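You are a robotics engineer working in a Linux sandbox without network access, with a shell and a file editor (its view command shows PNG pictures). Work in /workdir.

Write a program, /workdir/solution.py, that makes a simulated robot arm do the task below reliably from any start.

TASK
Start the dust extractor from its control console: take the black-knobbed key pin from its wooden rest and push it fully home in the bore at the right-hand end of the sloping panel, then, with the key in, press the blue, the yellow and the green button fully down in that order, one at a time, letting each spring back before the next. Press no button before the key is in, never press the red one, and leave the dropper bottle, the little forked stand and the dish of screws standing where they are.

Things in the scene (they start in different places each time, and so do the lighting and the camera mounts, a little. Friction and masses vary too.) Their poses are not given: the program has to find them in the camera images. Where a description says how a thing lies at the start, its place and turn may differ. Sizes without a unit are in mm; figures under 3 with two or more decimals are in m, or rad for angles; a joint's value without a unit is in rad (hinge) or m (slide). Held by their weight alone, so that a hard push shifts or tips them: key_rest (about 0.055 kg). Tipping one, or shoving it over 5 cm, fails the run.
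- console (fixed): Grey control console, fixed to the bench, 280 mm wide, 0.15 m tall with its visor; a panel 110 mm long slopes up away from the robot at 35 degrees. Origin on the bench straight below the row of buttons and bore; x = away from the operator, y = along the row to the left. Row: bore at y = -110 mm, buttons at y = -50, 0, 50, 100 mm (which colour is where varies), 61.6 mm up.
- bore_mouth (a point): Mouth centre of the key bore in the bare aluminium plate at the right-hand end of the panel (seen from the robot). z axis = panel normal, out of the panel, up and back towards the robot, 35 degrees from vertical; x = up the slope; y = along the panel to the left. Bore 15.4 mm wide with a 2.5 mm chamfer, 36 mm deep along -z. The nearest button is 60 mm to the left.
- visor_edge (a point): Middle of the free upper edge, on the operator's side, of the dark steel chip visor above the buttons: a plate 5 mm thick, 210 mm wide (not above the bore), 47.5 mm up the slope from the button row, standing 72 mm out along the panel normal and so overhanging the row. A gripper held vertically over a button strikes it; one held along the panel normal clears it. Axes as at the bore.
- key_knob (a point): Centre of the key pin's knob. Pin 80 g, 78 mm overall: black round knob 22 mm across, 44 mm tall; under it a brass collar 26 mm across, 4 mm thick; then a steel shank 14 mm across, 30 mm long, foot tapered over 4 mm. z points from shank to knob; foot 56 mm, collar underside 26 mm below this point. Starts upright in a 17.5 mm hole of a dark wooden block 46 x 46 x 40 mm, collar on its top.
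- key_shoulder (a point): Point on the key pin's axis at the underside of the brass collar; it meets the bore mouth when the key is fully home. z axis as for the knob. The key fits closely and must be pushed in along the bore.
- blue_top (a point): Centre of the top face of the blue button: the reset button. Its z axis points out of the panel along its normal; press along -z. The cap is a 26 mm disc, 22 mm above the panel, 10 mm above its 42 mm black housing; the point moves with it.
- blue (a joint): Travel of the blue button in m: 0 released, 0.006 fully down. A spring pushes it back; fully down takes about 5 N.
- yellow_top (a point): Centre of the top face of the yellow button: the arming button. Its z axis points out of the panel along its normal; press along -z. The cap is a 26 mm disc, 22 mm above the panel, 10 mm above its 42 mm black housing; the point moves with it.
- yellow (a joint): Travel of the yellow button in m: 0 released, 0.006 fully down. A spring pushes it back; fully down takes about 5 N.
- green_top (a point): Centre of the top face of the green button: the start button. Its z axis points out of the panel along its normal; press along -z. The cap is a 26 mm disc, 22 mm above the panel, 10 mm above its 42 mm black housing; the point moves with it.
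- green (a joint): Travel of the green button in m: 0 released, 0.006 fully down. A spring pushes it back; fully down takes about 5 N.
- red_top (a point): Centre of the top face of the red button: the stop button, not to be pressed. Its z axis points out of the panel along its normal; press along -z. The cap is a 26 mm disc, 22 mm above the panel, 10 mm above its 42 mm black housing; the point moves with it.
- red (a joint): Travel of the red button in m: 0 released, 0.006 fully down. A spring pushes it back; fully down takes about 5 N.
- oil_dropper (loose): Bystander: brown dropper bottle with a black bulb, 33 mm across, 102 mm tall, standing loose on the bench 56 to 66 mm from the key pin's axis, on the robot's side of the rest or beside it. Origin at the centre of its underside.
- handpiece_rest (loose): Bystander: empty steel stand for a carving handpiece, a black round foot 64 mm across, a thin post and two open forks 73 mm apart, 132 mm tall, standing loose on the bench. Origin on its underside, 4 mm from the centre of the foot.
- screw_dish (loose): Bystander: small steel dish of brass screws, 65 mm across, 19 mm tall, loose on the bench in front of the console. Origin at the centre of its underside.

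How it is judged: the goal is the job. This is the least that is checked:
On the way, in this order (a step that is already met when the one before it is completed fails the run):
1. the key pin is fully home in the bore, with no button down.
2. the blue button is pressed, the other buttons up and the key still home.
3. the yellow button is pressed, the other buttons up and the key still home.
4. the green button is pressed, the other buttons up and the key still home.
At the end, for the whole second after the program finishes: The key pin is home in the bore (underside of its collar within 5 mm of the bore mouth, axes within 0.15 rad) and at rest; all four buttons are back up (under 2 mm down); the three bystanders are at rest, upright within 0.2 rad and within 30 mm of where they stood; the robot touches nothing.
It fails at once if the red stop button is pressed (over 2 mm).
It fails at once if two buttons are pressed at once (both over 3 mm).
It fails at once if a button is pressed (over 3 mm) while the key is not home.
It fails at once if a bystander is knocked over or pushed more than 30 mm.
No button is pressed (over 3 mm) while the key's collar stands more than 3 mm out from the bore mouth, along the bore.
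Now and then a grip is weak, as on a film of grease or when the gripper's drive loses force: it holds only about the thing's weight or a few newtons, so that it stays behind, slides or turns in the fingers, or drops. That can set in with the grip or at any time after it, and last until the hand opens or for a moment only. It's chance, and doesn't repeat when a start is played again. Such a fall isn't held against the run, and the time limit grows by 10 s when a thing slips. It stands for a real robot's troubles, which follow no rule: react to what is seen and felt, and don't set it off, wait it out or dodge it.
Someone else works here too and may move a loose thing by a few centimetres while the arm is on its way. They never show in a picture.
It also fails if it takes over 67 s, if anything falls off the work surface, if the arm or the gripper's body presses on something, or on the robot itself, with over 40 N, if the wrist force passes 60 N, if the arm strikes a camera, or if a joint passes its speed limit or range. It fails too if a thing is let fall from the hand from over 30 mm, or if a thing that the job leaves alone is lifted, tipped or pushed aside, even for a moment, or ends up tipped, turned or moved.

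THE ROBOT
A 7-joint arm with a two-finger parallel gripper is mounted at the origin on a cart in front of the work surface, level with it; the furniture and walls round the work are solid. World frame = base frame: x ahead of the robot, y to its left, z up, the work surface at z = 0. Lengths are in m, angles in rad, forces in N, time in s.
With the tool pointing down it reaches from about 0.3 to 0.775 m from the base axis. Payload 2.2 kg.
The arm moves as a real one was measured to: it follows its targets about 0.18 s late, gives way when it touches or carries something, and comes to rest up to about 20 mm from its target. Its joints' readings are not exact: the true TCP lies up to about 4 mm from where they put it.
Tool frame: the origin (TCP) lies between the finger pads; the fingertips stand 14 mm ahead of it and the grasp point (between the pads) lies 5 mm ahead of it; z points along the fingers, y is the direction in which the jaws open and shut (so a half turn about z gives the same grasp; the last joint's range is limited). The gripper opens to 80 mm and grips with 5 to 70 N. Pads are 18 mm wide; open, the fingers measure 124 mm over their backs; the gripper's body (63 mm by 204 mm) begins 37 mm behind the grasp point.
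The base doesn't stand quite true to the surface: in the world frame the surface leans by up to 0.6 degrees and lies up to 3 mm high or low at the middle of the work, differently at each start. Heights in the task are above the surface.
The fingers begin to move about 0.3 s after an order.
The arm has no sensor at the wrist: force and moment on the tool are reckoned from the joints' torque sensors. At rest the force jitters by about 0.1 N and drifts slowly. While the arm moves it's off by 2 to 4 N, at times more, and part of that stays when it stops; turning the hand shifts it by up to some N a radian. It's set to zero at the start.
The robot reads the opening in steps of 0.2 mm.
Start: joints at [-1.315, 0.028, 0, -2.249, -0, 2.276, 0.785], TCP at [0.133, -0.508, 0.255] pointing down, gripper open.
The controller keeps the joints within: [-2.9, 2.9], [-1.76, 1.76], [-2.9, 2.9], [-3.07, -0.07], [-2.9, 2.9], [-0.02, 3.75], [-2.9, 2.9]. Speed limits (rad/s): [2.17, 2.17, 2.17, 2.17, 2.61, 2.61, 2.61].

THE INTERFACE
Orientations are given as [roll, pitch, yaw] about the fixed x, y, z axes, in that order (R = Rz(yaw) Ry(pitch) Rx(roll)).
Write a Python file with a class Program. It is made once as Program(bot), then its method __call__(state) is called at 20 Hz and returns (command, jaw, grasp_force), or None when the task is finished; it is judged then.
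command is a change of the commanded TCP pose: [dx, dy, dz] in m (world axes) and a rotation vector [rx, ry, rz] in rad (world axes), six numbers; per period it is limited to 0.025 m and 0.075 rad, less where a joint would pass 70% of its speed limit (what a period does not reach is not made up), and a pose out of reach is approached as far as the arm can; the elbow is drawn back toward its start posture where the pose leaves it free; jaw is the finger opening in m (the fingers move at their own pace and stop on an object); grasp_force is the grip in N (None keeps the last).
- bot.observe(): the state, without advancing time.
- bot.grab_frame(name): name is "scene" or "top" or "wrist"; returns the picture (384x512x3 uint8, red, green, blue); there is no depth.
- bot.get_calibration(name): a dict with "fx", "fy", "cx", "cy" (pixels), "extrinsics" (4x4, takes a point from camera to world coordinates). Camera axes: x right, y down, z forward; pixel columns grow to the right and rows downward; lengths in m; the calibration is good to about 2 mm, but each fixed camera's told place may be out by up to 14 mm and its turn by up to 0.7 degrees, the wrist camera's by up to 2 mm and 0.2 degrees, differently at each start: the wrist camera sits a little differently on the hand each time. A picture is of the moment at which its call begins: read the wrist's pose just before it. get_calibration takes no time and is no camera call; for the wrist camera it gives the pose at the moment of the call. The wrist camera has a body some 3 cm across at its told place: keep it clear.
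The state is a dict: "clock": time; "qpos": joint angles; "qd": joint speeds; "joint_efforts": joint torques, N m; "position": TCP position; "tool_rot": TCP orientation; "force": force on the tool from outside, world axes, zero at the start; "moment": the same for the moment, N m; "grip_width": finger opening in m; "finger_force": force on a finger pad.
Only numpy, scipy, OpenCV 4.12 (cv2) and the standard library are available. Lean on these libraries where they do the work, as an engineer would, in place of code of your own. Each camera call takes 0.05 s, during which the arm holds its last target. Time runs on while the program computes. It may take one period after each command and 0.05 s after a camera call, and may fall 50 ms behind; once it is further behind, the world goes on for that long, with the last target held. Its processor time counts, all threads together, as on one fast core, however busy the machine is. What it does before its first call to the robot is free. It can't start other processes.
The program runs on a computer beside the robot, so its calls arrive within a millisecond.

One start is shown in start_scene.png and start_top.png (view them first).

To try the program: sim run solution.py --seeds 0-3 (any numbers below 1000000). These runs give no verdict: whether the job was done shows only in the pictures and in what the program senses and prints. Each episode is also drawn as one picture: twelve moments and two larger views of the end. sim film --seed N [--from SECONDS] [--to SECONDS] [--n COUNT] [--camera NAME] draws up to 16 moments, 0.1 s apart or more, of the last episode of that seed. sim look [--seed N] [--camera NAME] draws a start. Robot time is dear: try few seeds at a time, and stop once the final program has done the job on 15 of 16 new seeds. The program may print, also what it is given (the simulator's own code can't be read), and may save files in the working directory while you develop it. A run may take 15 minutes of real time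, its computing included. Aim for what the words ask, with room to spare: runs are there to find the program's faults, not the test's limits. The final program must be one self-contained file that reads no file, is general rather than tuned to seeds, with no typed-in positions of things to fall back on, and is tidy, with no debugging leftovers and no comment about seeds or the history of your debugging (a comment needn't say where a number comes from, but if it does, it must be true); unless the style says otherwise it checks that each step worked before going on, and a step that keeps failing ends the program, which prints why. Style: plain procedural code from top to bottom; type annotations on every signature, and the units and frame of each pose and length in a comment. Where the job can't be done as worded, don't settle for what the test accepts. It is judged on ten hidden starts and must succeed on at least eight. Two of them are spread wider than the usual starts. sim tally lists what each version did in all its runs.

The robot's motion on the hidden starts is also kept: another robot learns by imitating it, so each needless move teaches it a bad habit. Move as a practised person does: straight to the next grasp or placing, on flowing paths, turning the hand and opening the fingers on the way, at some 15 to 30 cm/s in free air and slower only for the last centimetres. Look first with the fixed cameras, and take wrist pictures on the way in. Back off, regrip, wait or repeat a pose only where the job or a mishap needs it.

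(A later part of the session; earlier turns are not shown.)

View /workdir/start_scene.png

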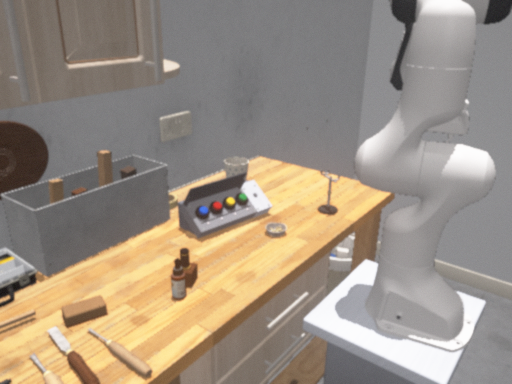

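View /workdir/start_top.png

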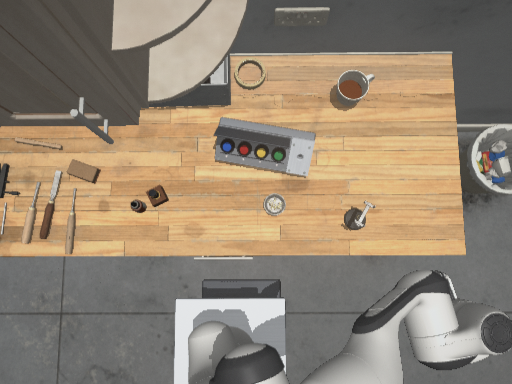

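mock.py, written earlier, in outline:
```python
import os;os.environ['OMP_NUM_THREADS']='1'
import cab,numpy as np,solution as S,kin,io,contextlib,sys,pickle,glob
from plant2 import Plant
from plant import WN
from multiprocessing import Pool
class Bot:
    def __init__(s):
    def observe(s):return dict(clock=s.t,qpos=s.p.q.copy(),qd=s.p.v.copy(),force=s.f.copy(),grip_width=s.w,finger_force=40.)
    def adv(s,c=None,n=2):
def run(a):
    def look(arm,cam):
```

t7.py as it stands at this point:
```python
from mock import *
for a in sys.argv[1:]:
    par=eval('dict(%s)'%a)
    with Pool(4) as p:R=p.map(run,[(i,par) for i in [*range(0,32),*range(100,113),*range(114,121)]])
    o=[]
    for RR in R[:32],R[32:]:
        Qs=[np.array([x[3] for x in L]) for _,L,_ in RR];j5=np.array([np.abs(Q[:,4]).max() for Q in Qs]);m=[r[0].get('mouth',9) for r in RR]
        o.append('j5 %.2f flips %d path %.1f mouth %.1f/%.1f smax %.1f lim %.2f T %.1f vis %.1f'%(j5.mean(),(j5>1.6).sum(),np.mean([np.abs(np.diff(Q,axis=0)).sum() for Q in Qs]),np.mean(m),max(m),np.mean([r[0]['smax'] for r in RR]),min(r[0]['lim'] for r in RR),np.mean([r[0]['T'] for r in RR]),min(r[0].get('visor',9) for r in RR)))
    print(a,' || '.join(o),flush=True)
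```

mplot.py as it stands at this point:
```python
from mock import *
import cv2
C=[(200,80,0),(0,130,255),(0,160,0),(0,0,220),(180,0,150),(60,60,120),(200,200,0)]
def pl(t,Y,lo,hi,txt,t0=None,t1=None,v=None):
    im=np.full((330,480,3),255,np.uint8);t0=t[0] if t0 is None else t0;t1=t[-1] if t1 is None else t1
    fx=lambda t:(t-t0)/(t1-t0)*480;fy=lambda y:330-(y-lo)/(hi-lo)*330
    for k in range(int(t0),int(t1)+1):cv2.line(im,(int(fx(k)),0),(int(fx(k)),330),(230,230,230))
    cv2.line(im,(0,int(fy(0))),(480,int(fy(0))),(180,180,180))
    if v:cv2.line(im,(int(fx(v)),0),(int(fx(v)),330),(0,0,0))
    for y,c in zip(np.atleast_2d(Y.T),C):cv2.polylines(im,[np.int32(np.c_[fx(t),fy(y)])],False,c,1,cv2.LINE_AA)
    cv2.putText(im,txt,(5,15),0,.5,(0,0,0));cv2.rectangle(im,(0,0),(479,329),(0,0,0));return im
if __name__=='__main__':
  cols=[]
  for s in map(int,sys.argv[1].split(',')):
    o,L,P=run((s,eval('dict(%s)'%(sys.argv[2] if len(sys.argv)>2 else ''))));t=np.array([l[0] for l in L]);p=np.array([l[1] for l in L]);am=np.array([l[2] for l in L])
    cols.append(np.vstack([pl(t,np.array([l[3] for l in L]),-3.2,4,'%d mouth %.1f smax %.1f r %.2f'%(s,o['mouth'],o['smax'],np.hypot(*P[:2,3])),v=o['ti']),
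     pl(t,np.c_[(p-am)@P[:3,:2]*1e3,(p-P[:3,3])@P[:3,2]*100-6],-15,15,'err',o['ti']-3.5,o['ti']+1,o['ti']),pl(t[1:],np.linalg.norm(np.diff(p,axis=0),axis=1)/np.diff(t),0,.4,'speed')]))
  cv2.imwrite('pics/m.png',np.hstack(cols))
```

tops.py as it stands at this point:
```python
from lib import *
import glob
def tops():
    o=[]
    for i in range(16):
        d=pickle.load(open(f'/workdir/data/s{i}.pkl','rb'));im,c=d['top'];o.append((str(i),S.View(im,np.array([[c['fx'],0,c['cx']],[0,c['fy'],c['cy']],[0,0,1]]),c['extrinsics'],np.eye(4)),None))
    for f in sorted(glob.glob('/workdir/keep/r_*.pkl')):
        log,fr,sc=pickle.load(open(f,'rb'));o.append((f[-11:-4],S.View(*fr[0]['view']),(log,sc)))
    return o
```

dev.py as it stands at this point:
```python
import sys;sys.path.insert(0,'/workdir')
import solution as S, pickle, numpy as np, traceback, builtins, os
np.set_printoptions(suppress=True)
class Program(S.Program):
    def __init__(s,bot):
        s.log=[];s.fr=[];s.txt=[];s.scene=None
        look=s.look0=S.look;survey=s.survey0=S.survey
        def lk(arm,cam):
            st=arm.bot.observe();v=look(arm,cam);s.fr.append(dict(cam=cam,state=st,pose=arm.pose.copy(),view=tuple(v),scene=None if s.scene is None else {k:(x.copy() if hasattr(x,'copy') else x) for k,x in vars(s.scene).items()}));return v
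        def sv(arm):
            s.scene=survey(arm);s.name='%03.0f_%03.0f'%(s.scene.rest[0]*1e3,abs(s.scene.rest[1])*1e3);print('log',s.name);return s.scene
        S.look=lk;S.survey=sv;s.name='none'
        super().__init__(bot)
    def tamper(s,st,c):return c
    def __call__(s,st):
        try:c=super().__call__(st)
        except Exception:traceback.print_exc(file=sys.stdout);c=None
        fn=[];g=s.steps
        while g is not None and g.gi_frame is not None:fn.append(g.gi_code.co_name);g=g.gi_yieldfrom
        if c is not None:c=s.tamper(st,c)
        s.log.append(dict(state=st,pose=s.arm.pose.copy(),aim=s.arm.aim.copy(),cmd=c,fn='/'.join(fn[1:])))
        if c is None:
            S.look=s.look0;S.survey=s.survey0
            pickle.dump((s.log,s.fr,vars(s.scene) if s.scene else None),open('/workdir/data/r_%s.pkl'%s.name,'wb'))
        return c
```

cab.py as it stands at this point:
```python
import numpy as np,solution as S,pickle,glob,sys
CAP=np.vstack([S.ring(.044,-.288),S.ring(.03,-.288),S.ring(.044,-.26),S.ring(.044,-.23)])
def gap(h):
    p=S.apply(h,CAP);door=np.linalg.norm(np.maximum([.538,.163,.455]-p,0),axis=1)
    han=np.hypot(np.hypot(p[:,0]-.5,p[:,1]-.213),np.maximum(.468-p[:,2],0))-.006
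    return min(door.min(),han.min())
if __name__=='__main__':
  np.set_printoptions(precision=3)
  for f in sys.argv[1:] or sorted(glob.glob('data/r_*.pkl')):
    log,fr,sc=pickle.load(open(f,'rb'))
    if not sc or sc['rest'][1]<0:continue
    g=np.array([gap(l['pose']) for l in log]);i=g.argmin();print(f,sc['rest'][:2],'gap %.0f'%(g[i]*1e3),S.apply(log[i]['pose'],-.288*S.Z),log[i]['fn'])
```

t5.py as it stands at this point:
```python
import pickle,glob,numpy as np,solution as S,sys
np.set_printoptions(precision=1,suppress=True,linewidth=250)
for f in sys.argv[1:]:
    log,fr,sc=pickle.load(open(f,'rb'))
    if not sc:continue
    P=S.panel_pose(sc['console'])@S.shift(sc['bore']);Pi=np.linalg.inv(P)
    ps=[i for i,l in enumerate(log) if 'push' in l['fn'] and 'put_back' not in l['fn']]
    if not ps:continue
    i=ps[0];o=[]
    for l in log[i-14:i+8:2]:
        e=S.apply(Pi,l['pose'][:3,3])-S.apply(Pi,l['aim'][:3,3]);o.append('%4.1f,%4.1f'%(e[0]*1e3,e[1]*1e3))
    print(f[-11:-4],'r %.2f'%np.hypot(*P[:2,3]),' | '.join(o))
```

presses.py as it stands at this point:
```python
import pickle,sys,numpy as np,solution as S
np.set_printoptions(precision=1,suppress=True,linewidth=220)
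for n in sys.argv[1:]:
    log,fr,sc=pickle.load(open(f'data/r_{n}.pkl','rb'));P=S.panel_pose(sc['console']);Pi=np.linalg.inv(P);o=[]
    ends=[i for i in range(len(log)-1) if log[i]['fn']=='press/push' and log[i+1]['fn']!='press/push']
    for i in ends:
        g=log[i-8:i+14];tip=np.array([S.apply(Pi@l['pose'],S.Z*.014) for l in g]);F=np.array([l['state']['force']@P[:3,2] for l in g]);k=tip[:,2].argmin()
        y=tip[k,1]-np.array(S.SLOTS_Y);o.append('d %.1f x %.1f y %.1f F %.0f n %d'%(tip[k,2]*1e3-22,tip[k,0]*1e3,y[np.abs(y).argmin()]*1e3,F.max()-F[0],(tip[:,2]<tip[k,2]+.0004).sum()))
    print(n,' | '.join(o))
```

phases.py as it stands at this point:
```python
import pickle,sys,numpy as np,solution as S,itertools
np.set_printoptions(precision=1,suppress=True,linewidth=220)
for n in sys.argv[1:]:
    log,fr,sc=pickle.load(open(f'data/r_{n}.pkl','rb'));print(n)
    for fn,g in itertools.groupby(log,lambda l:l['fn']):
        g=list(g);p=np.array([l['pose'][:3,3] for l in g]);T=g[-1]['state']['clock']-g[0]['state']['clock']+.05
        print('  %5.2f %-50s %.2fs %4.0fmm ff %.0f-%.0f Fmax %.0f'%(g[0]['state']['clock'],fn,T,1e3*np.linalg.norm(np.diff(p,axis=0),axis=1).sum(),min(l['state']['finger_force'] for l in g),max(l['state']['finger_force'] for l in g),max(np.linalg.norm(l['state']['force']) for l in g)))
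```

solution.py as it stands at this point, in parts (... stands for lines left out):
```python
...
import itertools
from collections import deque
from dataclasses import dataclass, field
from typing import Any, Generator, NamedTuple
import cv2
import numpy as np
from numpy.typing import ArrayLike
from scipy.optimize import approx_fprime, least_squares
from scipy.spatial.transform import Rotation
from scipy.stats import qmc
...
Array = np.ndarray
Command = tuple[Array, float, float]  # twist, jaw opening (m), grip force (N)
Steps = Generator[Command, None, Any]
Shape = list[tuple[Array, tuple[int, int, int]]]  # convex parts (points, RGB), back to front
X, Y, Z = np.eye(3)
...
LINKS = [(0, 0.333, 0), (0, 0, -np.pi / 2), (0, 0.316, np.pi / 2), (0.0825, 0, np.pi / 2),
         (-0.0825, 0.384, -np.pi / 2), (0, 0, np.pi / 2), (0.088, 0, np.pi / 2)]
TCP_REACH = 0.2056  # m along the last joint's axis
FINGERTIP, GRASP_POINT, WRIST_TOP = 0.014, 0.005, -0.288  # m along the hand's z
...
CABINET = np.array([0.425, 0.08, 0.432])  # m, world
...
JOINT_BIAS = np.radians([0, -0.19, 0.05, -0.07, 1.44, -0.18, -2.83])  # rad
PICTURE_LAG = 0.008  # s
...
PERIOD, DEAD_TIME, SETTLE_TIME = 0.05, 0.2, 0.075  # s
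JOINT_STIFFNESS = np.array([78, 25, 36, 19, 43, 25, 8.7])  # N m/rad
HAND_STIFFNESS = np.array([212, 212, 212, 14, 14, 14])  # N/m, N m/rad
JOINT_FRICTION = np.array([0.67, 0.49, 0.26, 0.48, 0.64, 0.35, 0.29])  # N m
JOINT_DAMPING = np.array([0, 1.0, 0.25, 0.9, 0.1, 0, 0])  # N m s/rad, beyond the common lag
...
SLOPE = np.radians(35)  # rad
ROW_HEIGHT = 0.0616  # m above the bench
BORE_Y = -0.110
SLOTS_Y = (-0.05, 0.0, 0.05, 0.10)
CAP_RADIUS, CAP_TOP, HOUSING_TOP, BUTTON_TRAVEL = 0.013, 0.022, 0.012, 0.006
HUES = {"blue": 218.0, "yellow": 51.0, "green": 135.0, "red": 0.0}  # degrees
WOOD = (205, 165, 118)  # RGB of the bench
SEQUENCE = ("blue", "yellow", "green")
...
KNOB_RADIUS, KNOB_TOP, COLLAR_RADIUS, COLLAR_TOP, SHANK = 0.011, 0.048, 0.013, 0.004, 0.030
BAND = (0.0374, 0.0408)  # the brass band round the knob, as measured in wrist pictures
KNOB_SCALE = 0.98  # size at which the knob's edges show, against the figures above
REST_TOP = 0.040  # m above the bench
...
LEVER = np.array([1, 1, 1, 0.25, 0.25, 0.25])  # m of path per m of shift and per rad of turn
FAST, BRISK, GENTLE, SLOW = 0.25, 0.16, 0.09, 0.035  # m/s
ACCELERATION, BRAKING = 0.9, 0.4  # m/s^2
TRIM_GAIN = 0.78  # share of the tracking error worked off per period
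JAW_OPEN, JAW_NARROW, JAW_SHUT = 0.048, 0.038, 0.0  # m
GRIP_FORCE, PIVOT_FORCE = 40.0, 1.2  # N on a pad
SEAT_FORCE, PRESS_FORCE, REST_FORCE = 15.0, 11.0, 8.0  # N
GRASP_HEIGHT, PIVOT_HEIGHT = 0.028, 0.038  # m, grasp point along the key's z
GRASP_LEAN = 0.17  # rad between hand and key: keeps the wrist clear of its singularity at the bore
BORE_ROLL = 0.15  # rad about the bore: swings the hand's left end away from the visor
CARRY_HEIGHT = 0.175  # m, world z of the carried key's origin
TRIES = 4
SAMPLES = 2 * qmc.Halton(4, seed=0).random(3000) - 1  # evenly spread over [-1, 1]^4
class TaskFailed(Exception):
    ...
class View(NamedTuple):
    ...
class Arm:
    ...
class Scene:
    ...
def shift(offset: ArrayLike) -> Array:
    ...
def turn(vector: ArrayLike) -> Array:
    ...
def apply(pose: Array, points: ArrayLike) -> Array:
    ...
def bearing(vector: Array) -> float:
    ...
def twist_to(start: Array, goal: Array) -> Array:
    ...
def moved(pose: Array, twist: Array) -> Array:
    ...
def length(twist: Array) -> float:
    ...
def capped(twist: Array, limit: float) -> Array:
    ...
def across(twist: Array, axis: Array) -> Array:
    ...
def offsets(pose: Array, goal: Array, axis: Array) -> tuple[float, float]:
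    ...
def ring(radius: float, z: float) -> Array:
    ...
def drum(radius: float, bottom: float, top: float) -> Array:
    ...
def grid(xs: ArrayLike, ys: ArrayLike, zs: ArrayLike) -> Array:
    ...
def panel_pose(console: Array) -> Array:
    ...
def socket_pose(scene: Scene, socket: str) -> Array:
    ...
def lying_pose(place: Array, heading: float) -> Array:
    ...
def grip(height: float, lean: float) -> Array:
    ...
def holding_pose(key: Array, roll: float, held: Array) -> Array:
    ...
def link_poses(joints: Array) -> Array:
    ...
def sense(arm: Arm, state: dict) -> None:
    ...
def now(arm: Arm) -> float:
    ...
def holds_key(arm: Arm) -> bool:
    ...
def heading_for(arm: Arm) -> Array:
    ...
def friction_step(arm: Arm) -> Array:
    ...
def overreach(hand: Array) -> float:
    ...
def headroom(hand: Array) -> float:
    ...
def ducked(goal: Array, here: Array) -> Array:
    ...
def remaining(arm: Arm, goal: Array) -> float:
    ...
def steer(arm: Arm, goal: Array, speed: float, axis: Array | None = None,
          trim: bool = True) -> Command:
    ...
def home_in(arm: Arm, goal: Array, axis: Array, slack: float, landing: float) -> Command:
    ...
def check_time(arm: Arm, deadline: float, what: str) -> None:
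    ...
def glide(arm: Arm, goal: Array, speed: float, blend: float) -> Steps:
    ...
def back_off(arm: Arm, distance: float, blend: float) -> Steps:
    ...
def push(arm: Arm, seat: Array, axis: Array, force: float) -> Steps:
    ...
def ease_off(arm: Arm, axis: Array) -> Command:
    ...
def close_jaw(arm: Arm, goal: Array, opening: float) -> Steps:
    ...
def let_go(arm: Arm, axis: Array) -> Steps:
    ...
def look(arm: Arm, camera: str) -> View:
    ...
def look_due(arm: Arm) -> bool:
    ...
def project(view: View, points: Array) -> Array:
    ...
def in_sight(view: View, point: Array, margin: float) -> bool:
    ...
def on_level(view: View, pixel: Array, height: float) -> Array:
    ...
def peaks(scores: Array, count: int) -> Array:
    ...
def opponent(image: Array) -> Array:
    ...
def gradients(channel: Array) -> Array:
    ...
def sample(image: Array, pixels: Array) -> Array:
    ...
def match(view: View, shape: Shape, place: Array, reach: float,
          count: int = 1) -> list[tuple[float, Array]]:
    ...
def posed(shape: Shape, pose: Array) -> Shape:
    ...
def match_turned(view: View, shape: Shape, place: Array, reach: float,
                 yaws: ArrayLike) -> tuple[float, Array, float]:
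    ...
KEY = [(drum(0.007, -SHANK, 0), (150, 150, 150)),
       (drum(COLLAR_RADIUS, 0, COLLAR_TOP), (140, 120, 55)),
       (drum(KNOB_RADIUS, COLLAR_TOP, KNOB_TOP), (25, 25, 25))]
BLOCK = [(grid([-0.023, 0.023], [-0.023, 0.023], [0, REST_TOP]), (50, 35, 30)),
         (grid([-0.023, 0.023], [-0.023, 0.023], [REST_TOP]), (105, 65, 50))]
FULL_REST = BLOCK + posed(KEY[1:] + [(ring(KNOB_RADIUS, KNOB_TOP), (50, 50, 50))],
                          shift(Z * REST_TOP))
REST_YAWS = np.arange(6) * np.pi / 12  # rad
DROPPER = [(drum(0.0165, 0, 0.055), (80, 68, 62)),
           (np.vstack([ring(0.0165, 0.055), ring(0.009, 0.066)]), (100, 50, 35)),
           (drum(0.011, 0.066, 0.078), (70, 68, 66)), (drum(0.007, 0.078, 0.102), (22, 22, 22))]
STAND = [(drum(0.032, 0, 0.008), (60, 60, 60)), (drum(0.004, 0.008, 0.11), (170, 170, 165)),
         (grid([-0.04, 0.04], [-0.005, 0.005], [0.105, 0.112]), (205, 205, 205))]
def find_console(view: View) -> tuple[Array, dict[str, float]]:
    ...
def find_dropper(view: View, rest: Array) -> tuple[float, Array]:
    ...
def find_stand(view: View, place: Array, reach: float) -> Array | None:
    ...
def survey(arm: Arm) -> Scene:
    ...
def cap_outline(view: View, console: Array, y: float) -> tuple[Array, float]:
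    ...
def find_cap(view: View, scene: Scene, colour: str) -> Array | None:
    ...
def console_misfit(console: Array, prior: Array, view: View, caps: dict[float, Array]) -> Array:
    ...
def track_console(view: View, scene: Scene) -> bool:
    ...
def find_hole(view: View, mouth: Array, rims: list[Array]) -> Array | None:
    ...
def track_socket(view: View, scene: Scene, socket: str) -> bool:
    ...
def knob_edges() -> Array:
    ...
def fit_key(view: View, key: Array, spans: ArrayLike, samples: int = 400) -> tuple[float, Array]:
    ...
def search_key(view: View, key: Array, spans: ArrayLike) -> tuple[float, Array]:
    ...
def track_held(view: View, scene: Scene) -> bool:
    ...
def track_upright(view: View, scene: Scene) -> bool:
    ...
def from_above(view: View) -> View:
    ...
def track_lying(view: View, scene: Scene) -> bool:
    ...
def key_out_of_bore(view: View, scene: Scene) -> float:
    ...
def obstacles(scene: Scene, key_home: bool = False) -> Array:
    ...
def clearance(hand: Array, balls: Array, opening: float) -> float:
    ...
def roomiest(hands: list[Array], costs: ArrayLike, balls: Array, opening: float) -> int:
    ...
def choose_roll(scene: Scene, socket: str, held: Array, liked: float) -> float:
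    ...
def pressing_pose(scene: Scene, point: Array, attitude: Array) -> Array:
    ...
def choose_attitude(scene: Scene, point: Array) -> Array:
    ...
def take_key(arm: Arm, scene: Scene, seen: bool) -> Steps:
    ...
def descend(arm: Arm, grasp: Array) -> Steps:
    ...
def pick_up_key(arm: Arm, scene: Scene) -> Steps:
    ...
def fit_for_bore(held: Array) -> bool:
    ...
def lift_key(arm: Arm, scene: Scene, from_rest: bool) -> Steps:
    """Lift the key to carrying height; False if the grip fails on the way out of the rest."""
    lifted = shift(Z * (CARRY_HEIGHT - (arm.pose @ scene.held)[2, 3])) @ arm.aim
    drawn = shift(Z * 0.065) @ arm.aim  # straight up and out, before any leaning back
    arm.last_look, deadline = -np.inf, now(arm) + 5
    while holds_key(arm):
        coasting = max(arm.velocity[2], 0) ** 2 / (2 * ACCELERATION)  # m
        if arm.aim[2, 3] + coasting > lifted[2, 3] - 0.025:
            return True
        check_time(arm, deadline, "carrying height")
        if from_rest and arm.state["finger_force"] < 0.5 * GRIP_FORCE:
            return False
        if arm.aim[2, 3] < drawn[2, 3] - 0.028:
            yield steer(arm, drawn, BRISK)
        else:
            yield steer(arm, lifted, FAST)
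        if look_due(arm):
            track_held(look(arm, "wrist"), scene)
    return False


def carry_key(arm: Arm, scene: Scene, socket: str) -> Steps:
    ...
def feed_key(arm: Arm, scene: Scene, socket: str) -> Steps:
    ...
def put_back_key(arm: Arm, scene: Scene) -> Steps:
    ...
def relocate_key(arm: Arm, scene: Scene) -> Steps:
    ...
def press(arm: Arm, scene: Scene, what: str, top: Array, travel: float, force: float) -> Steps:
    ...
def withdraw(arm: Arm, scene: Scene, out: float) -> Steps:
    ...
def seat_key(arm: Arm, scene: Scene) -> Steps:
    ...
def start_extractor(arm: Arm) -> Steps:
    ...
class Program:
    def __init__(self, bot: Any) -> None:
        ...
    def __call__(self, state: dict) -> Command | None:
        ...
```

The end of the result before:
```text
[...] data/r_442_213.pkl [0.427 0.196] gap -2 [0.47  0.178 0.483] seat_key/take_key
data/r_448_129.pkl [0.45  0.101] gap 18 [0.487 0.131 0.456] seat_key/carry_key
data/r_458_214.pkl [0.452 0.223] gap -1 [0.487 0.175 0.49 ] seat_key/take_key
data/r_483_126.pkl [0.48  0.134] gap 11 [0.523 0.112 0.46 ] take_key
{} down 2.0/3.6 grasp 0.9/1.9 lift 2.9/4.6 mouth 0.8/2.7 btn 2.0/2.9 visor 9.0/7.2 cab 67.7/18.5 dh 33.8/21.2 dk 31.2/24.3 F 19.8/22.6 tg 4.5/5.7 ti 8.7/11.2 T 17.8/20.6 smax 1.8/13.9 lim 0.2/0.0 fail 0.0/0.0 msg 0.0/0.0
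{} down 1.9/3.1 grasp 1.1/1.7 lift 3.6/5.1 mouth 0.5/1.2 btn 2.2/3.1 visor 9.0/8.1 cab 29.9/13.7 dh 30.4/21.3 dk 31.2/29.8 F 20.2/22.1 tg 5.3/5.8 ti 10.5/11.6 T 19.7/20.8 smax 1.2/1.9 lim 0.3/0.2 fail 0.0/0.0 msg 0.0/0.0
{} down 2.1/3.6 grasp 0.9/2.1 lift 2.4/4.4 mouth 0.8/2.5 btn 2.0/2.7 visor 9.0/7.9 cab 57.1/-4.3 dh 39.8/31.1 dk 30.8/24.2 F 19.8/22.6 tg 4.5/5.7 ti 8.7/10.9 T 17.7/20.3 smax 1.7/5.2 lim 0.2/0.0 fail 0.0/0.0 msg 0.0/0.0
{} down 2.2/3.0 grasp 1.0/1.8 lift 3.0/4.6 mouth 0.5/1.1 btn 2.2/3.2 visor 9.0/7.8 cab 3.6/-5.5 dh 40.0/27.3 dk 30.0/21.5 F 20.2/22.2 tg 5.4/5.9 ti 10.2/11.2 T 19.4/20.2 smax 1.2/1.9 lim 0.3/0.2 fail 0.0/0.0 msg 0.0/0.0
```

```bash
cd /workdir && sed -i 's/drawn = shift(Z \* 0.065)/drawn = shift(Z * 0.07)/; s/drawn\[2, 3\] - 0.028/drawn[2, 3] - 0.026/' solution.py && python -c "
from mock import *
batch({},48);batch({},range(300,332))
with Pool(4) as p:R=p.map(run,[(i,{}) for i in range(48)])
for i,(o,L,P) in enumerate(R):
    Q=np.array([x[3] for x in L])
    if o['smax']>3 or o['lim']<.05:print(i,'r %.2f'%np.hypot(*P[:2,3]),{k:round(o[k],2) for k in('smax','lim','mouth')},np.abs(Q[:,4]).max())
"; python t7.py ""; python mplot.py 300,301,10,3
```

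View /workdir/pics/m.png

```text
{} down 2.0/3.6 grasp 0.9/1.9 lift 2.7/4.3 mouth 0.8/2.0 btn 2.0/2.7 visor 9.0/7.2 cab 67.9/18.4 dh 33.8/21.2 dk 31.2/24.3 F 19.9/22.6 tg 4.5/5.7 ti 8.7/11.2 T 17.8/20.6 smax 2.1/25.8 lim 0.2/0.0 fail 0.0/0.0 msg 0.0/0.0
{} down 1.9/3.1 grasp 1.1/1.7 lift 3.2/4.6 mouth 0.5/1.2 btn 2.2/3.1 visor 9.0/8.1 cab 29.4/9.9 dh 30.4/21.3 dk 31.2/29.8 F 20.3/21.6 tg 5.3/5.8 ti 10.6/11.7 T 19.8/20.8 smax 1.2/1.9 lim 0.3/0.2 fail 0.0/0.0 msg 0.0/0.0
6 r 0.55 {'smax': np.float64(3.98), 'lim': np.float64(0.18), 'mouth': np.float64(2.03)} 0.7225962084099931
10 r 0.53 {'smax': np.float64(3.04), 'lim': np.float64(0.08), 'mouth': np.float64(1.86)} 1.1400951170928626
34 r 0.52 {'smax': np.float64(25.78), 'lim': np.float64(0.01), 'mouth': np.float64(1.12)} 2.22025636079836
36 r 0.56 {'smax': np.float64(2.11), 'lim': np.float64(0.05), 'mouth': np.float64(0.24)} 1.2867383853207868
 j5 0.51 flips 0 path 15.7 mouth 0.8/2.0 smax 1.6 lim 0.06 T 17.6 vis 7.9 || j5 1.88 flips 14 path 20.4 mouth 1.0/1.7 smax 5.3 lim -0.01 T 18.5 vis 2.9
```

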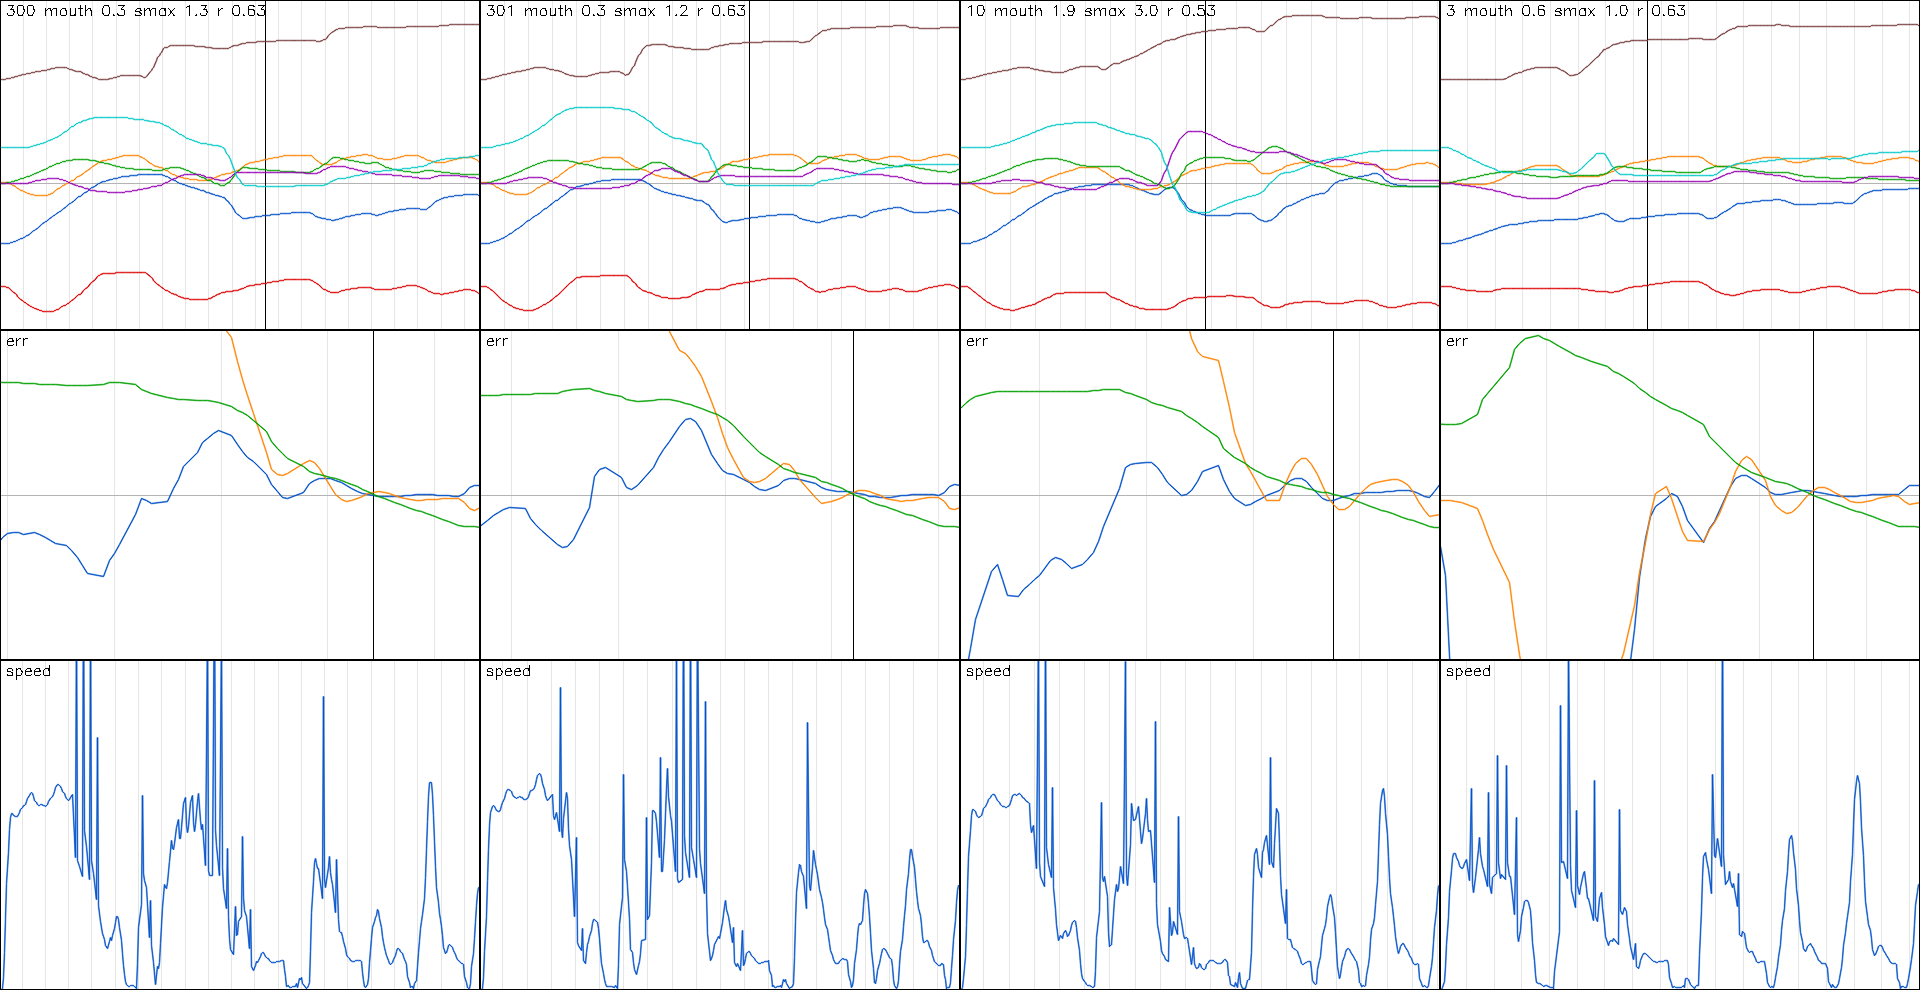

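```bash
cd /workdir && python - <<'E'
from tops import *
np.set_printoptions(precision=2)
L=[];R=[]
for n,v,r in tops():
    S.look=lambda a,c:v;sc=S.survey(None);(L if sc.rest[1]>0 else R).append(np.r_[sc.stand[:2,3],sc.rest[:2],sc.console[:2]])
print(np.array(L).T);print(np.array(R).T)
E
sim run dev.py --seeds 112,115,21,23 | tee out.txt;N=$(grep -o 'log [0-9_]*' out.txt | cut -c5-); F=$(for n in $N; do echo data/r_$n.pkl; done); python cab.py $F; python t5.py $F; python presses.py $N; python phases.py $N | grep -v press
```

```text
[[ 0.4   0.44  0.43  0.43  0.42  0.41  0.42  0.38  0.41  0.38  0.43  0.42  0.46  0.42  0.41  0.41]
 [-0.29 -0.3  -0.36 -0.31 -0.38 -0.33 -0.32 -0.28 -0.28 -0.28 -0.31 -0.32 -0.31 -0.33 -0.27 -0.33]
 [ 0.43  0.41  0.47  0.43  0.43  0.48  0.46  0.4   0.35  0.4   0.43  0.43  0.44  0.44  0.46  0.48]
 [ 0.14  0.14  0.13  0.13  0.25  0.13  0.14  0.17  0.25  0.17  0.13  0.16  0.23  0.21  0.21  0.13]
 [ 0.65  0.57  0.61  0.54  0.61  0.57  0.65  0.57  0.54  0.57  0.54  0.52  0.53  0.55  0.55  0.57]
 [-0.15 -0.03 -0.18 -0.01 -0.1  -0.08 -0.13 -0.11 -0.08 -0.11 -0.01 -0.05 -0.03 -0.13 -0.09 -0.08]]
[[ 0.4   0.36  0.45  0.43  0.45  0.44  0.45  0.42  0.39  0.48  0.45  0.44  0.46  0.39  0.4   0.42  0.41  0.45  0.4   0.39]
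 [ 0.11  0.21  0.18  0.23  0.16  0.18  0.21  0.25  0.21  0.15  0.18  0.22  0.18  0.18  0.2   0.23  0.18  0.1   0.11  0.18]
 [ 0.49  0.38  0.36  0.4   0.4   0.48  0.38  0.46  0.39  0.4   0.4   0.41  0.43  0.43  0.43  0.44  0.46  0.46  0.49  0.36]
 [-0.3  -0.34 -0.28 -0.32 -0.25 -0.31 -0.27 -0.33 -0.27 -0.32 -0.35 -0.27 -0.29 -0.33 -0.36 -0.33 -0.3  -0.41 -0.3  -0.27]
 [ 0.56  0.56  0.62  0.6   0.58  0.63  0.57  0.58  0.56  0.62  0.6   0.51  0.55  0.55  0.57  0.54  0.54  0.59  0.56  0.56]
 [-0.11 -0.12 -0.12 -0.11 -0.03 -0.05 -0.07 -0.11 -0.07 -0.15 -0.09 -0.05 -0.01 -0.17 -0.07 -0.13 -0.1  -0.08 -0.11 -0.15]]
seed 112: ran (20.62 s, 0.47 s of it while the program computed)
  peaks (forces smoothed over 0.04 s; joint_speed as a share of its limit): {'wrist_N': 19.61, 'joint_speed': 0.58}
  printed:
    log 504_269
    The key is home and the blue, yellow and green buttons have been pressed.
seed 115: ran (20.02 s, 0.42 s of it while the program computed)
  peaks (forces smoothed over 0.04 s; joint_speed as a share of its limit): {'wrist_N': 20.54, 'joint_speed': 0.68}
  printed:
    log 409_116
    The key is home and the blue, yellow and green buttons have been pressed.
seed 21: ran (20.75 s, 1.15 s of it while the program computed)
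  peaks (forces smoothed over 0.04 s; joint_speed as a share of its limit): {'wrist_N': 19.19, 'joint_speed': 0.65}
  printed:
    log 442_213
    The key is home and the blue, yellow and green buttons have been pressed.
seed 23: ran (20.87 s, 1.02 s of it while the program computed)
  peaks (forces smoothed over 0.04 s; joint_speed as a share of its limit): {'wrist_N': 17.55, 'joint_speed': 0.66}
  printed:
    log 458_214
    The key is home and the blue, yellow and green buttons have been pressed.
seed 21 drawn, picture: /workdir/pics/film_78_21.png
seed 23 drawn, picture: /workdir/pics/film_78_23.png
seed 112 drawn, picture: /workdir/pics/film_78_112.png
seed 115 drawn, picture: /workdir/pics/film_78_115.png
4 run
data/r_504_269.pkl [0.498 0.25 ] gap 23 [0.439 0.183 0.444] seat_key/carry_key
data/r_409_116.pkl [0.417 0.119] gap 58 [0.44  0.129 0.448] seat_key/carry_key
data/r_442_213.pkl [0.427 0.196] gap 35 [0.458 0.176 0.429] seat_key/lift_key
data/r_458_214.pkl [0.451 0.223] gap 27 [0.435 0.177 0.451] seat_key/carry_key
504_269 r 0.53  1.2, 8.5 | -0.2, 4.9 | -1.2, 1.7 | -1.1, 1.7 | -0.1, 1.5 |  1.1, 1.2 |  1.5, 1.0 |  1.0, 0.8 |  0.2, 0.5 | -0.3,-0.0 | -0.4,-0.5
409_116 r 0.61  1.2, 3.0 |  3.2, 4.6 |  3.3, 4.0 |  1.2, 1.5 |  0.1, 0.8 |  0.1, 0.3 |  0.8, 0.1 |  1.0, 0.4 |  0.2, 0.2 | -0.6,-0.5 | -0.2,-0.6
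442_213 r 0.58  3.9,13.5 |  2.2,12.4 |  0.2, 6.7 | -0.3, 3.0 |  0.9, 0.0 |  1.5, 1.5 |  0.6, 2.3 | -0.4, 1.6 |  0.0, 1.2 |  0.4, 0.1 | -0.3,-1.0
458_214 r 0.56  5.0,10.5 |  2.2, 5.4 | -1.0, 0.7 | -0.5,-0.8 |  0.9, 0.3 |  1.8, 2.0 |  1.6, 1.9 |  1.1, 1.1 | -0.1,-0.3 | -0.8,-1.2 | -0.2,-0.9
504_269 d -6.5 x -0.0 y -0.2 F 18 n 5 | d -6.7 x -0.7 y -1.5 F 17 n 5 | d -5.5 x -0.2 y 0.8 F 17 n 5
409_116 d -2.7 x 1.6 y -3.0 F 18 n 4 | d -5.3 x -1.0 y -0.2 F 18 n 5 | d -5.5 x -0.5 y -0.2 F 19 n 6
442_213 d -7.8 x 0.4 y -1.3 F 19 n 5 | d -8.1 x -1.2 y -0.7 F 17 n 6 | d -7.4 x -0.4 y 1.1 F 15 n 6
458_214 d -8.8 x 0.4 y -1.2 F 17 n 6 | d -9.1 x -0.8 y -1.2 F 19 n 4 | d -6.4 x -0.1 y 0.5 F 17 n 4
504_269
   0.00 seat_key/take_key/glide                            2.42s  447mm ff 0-0 Fmax 4
   2.42 seat_key/take_key                                  2.35s  419mm ff 0-0 Fmax 4
   4.83 seat_key/take_key/descend                          0.40s   29mm ff 0-0 Fmax 3
   5.22 seat_key/take_key/close_jaw                        0.65s   17mm ff 0-0 Fmax 2
   5.88 seat_key/lift_key                                  1.05s   75mm ff 40-40 Fmax 5
   6.97 seat_key/carry_key                                 1.60s  286mm ff 5-40 Fmax 4
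   8.57 seat_key/feed_key                                  1.95s  173mm ff 40-40 Fmax 3
  10.53 seat_key/feed_key/push                             1.15s   33mm ff 40-40 Fmax 15
  11.68 seat_key/feed_key/let_go                           0.50s    1mm ff 0-40 Fmax 20
  12.18 withdraw/glide                                     0.30s    3mm ff 0-0 Fmax 3
  18.93 back_off/glide                                     0.40s   34mm ff 0-2 Fmax 5
  19.32                                                    0.05s    0mm ff 0-0 Fmax 4
409_116
   0.00 seat_key/take_key/glide                            2.37s  404mm ff 0-0 Fmax 5
   2.37 seat_key/take_key                                  1.80s  293mm ff 0-0 Fmax 7
   4.17 seat_key/take_key/descend                          0.45s   34mm ff 0-0 Fmax 6
   4.62 seat_key/take_key/close_jaw                        0.65s   15mm ff 0-0 Fmax 6
   5.27 seat_key/lift_key                                  0.66s   48mm ff 40-40 Fmax 7
   5.92 seat_key/carry_key                                 1.80s  304mm ff 40-40 Fmax 5
   7.72 seat_key/feed_key                                  2.35s  173mm ff 40-40 Fmax 4
  10.07 seat_key/feed_key/push                             1.15s   35mm ff 40-40 Fmax 13
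  11.22 seat_key/feed_key/let_go                           0.50s    1mm ff 0-40 Fmax 17
  11.72 withdraw/glide                                     0.35s    4mm ff 0-0 Fmax 4
  18.32 back_off/glide                                     0.40s   35mm ff 0-2 Fmax 6
  18.73                                                    0.05s    0mm ff 0-0 Fmax 2
442_213
   0.00 seat_key/take_key/glide                            2.46s  446mm ff 0-0 Fmax 4
   2.46 seat_key/take_key                                  1.85s  329mm ff 0-0 Fmax 3
   4.31 seat_key/take_key/descend                          0.40s   27mm ff 0-0 Fmax 4
   4.71 seat_key/take_key/close_jaw                        0.65s   18mm ff 0-0 Fmax 4
   5.36 seat_key/lift_key                                  0.82s   68mm ff 40-40 Fmax 6
   6.28 seat_key/carry_key                                 1.92s  332mm ff 40-40 Fmax 6
   8.19 seat_key/feed_key                                  2.15s  176mm ff 40-40 Fmax 4
  10.34 seat_key/feed_key/push                             1.05s   35mm ff 40-40 Fmax 15
  11.39 seat_key/feed_key/let_go                           0.50s    1mm ff 0-40 Fmax 21
  11.89 withdraw/glide                                     0.36s    5mm ff 0-0 Fmax 4
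  19.05 back_off/glide                                     0.40s   34mm ff 0-2 Fmax 4
  19.45                                                    0.05s    0mm ff 0-0 Fmax 4
458_214
   0.00 seat_key/take_key/glide                            2.42s  433mm ff 0-0 Fmax 5
   2.42 seat_key/take_key                                  2.06s  378mm ff 0-0 Fmax 9
   4.47 seat_key/take_key/descend                          0.40s   23mm ff 0-0 Fmax 8
   4.88 seat_key/take_key/close_jaw                        0.65s   18mm ff 0-0 Fmax 9
   5.53 seat_key/lift_key                                  0.93s   74mm ff 40-40 Fmax 11
   6.45 seat_key/carry_key                                 1.87s  330mm ff 40-40 Fmax 10
   8.32 seat_key/feed_key                                  2.00s  164mm ff 40-40 Fmax 10
  10.32 seat_key/feed_key/push                             0.95s   34mm ff 40-40 Fmax 19
  11.27 seat_key/feed_key/let_go                           0.50s    1mm ff 0-40 Fmax 24
  11.77 withdraw/glide                                     0.36s    4mm ff 0-0 Fmax 7
  19.18 back_off/glide                                     0.40s   35mm ff 0-2 Fmax 10
  19.57                                                    0.05s    0mm ff 0-0 Fmax 5
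```

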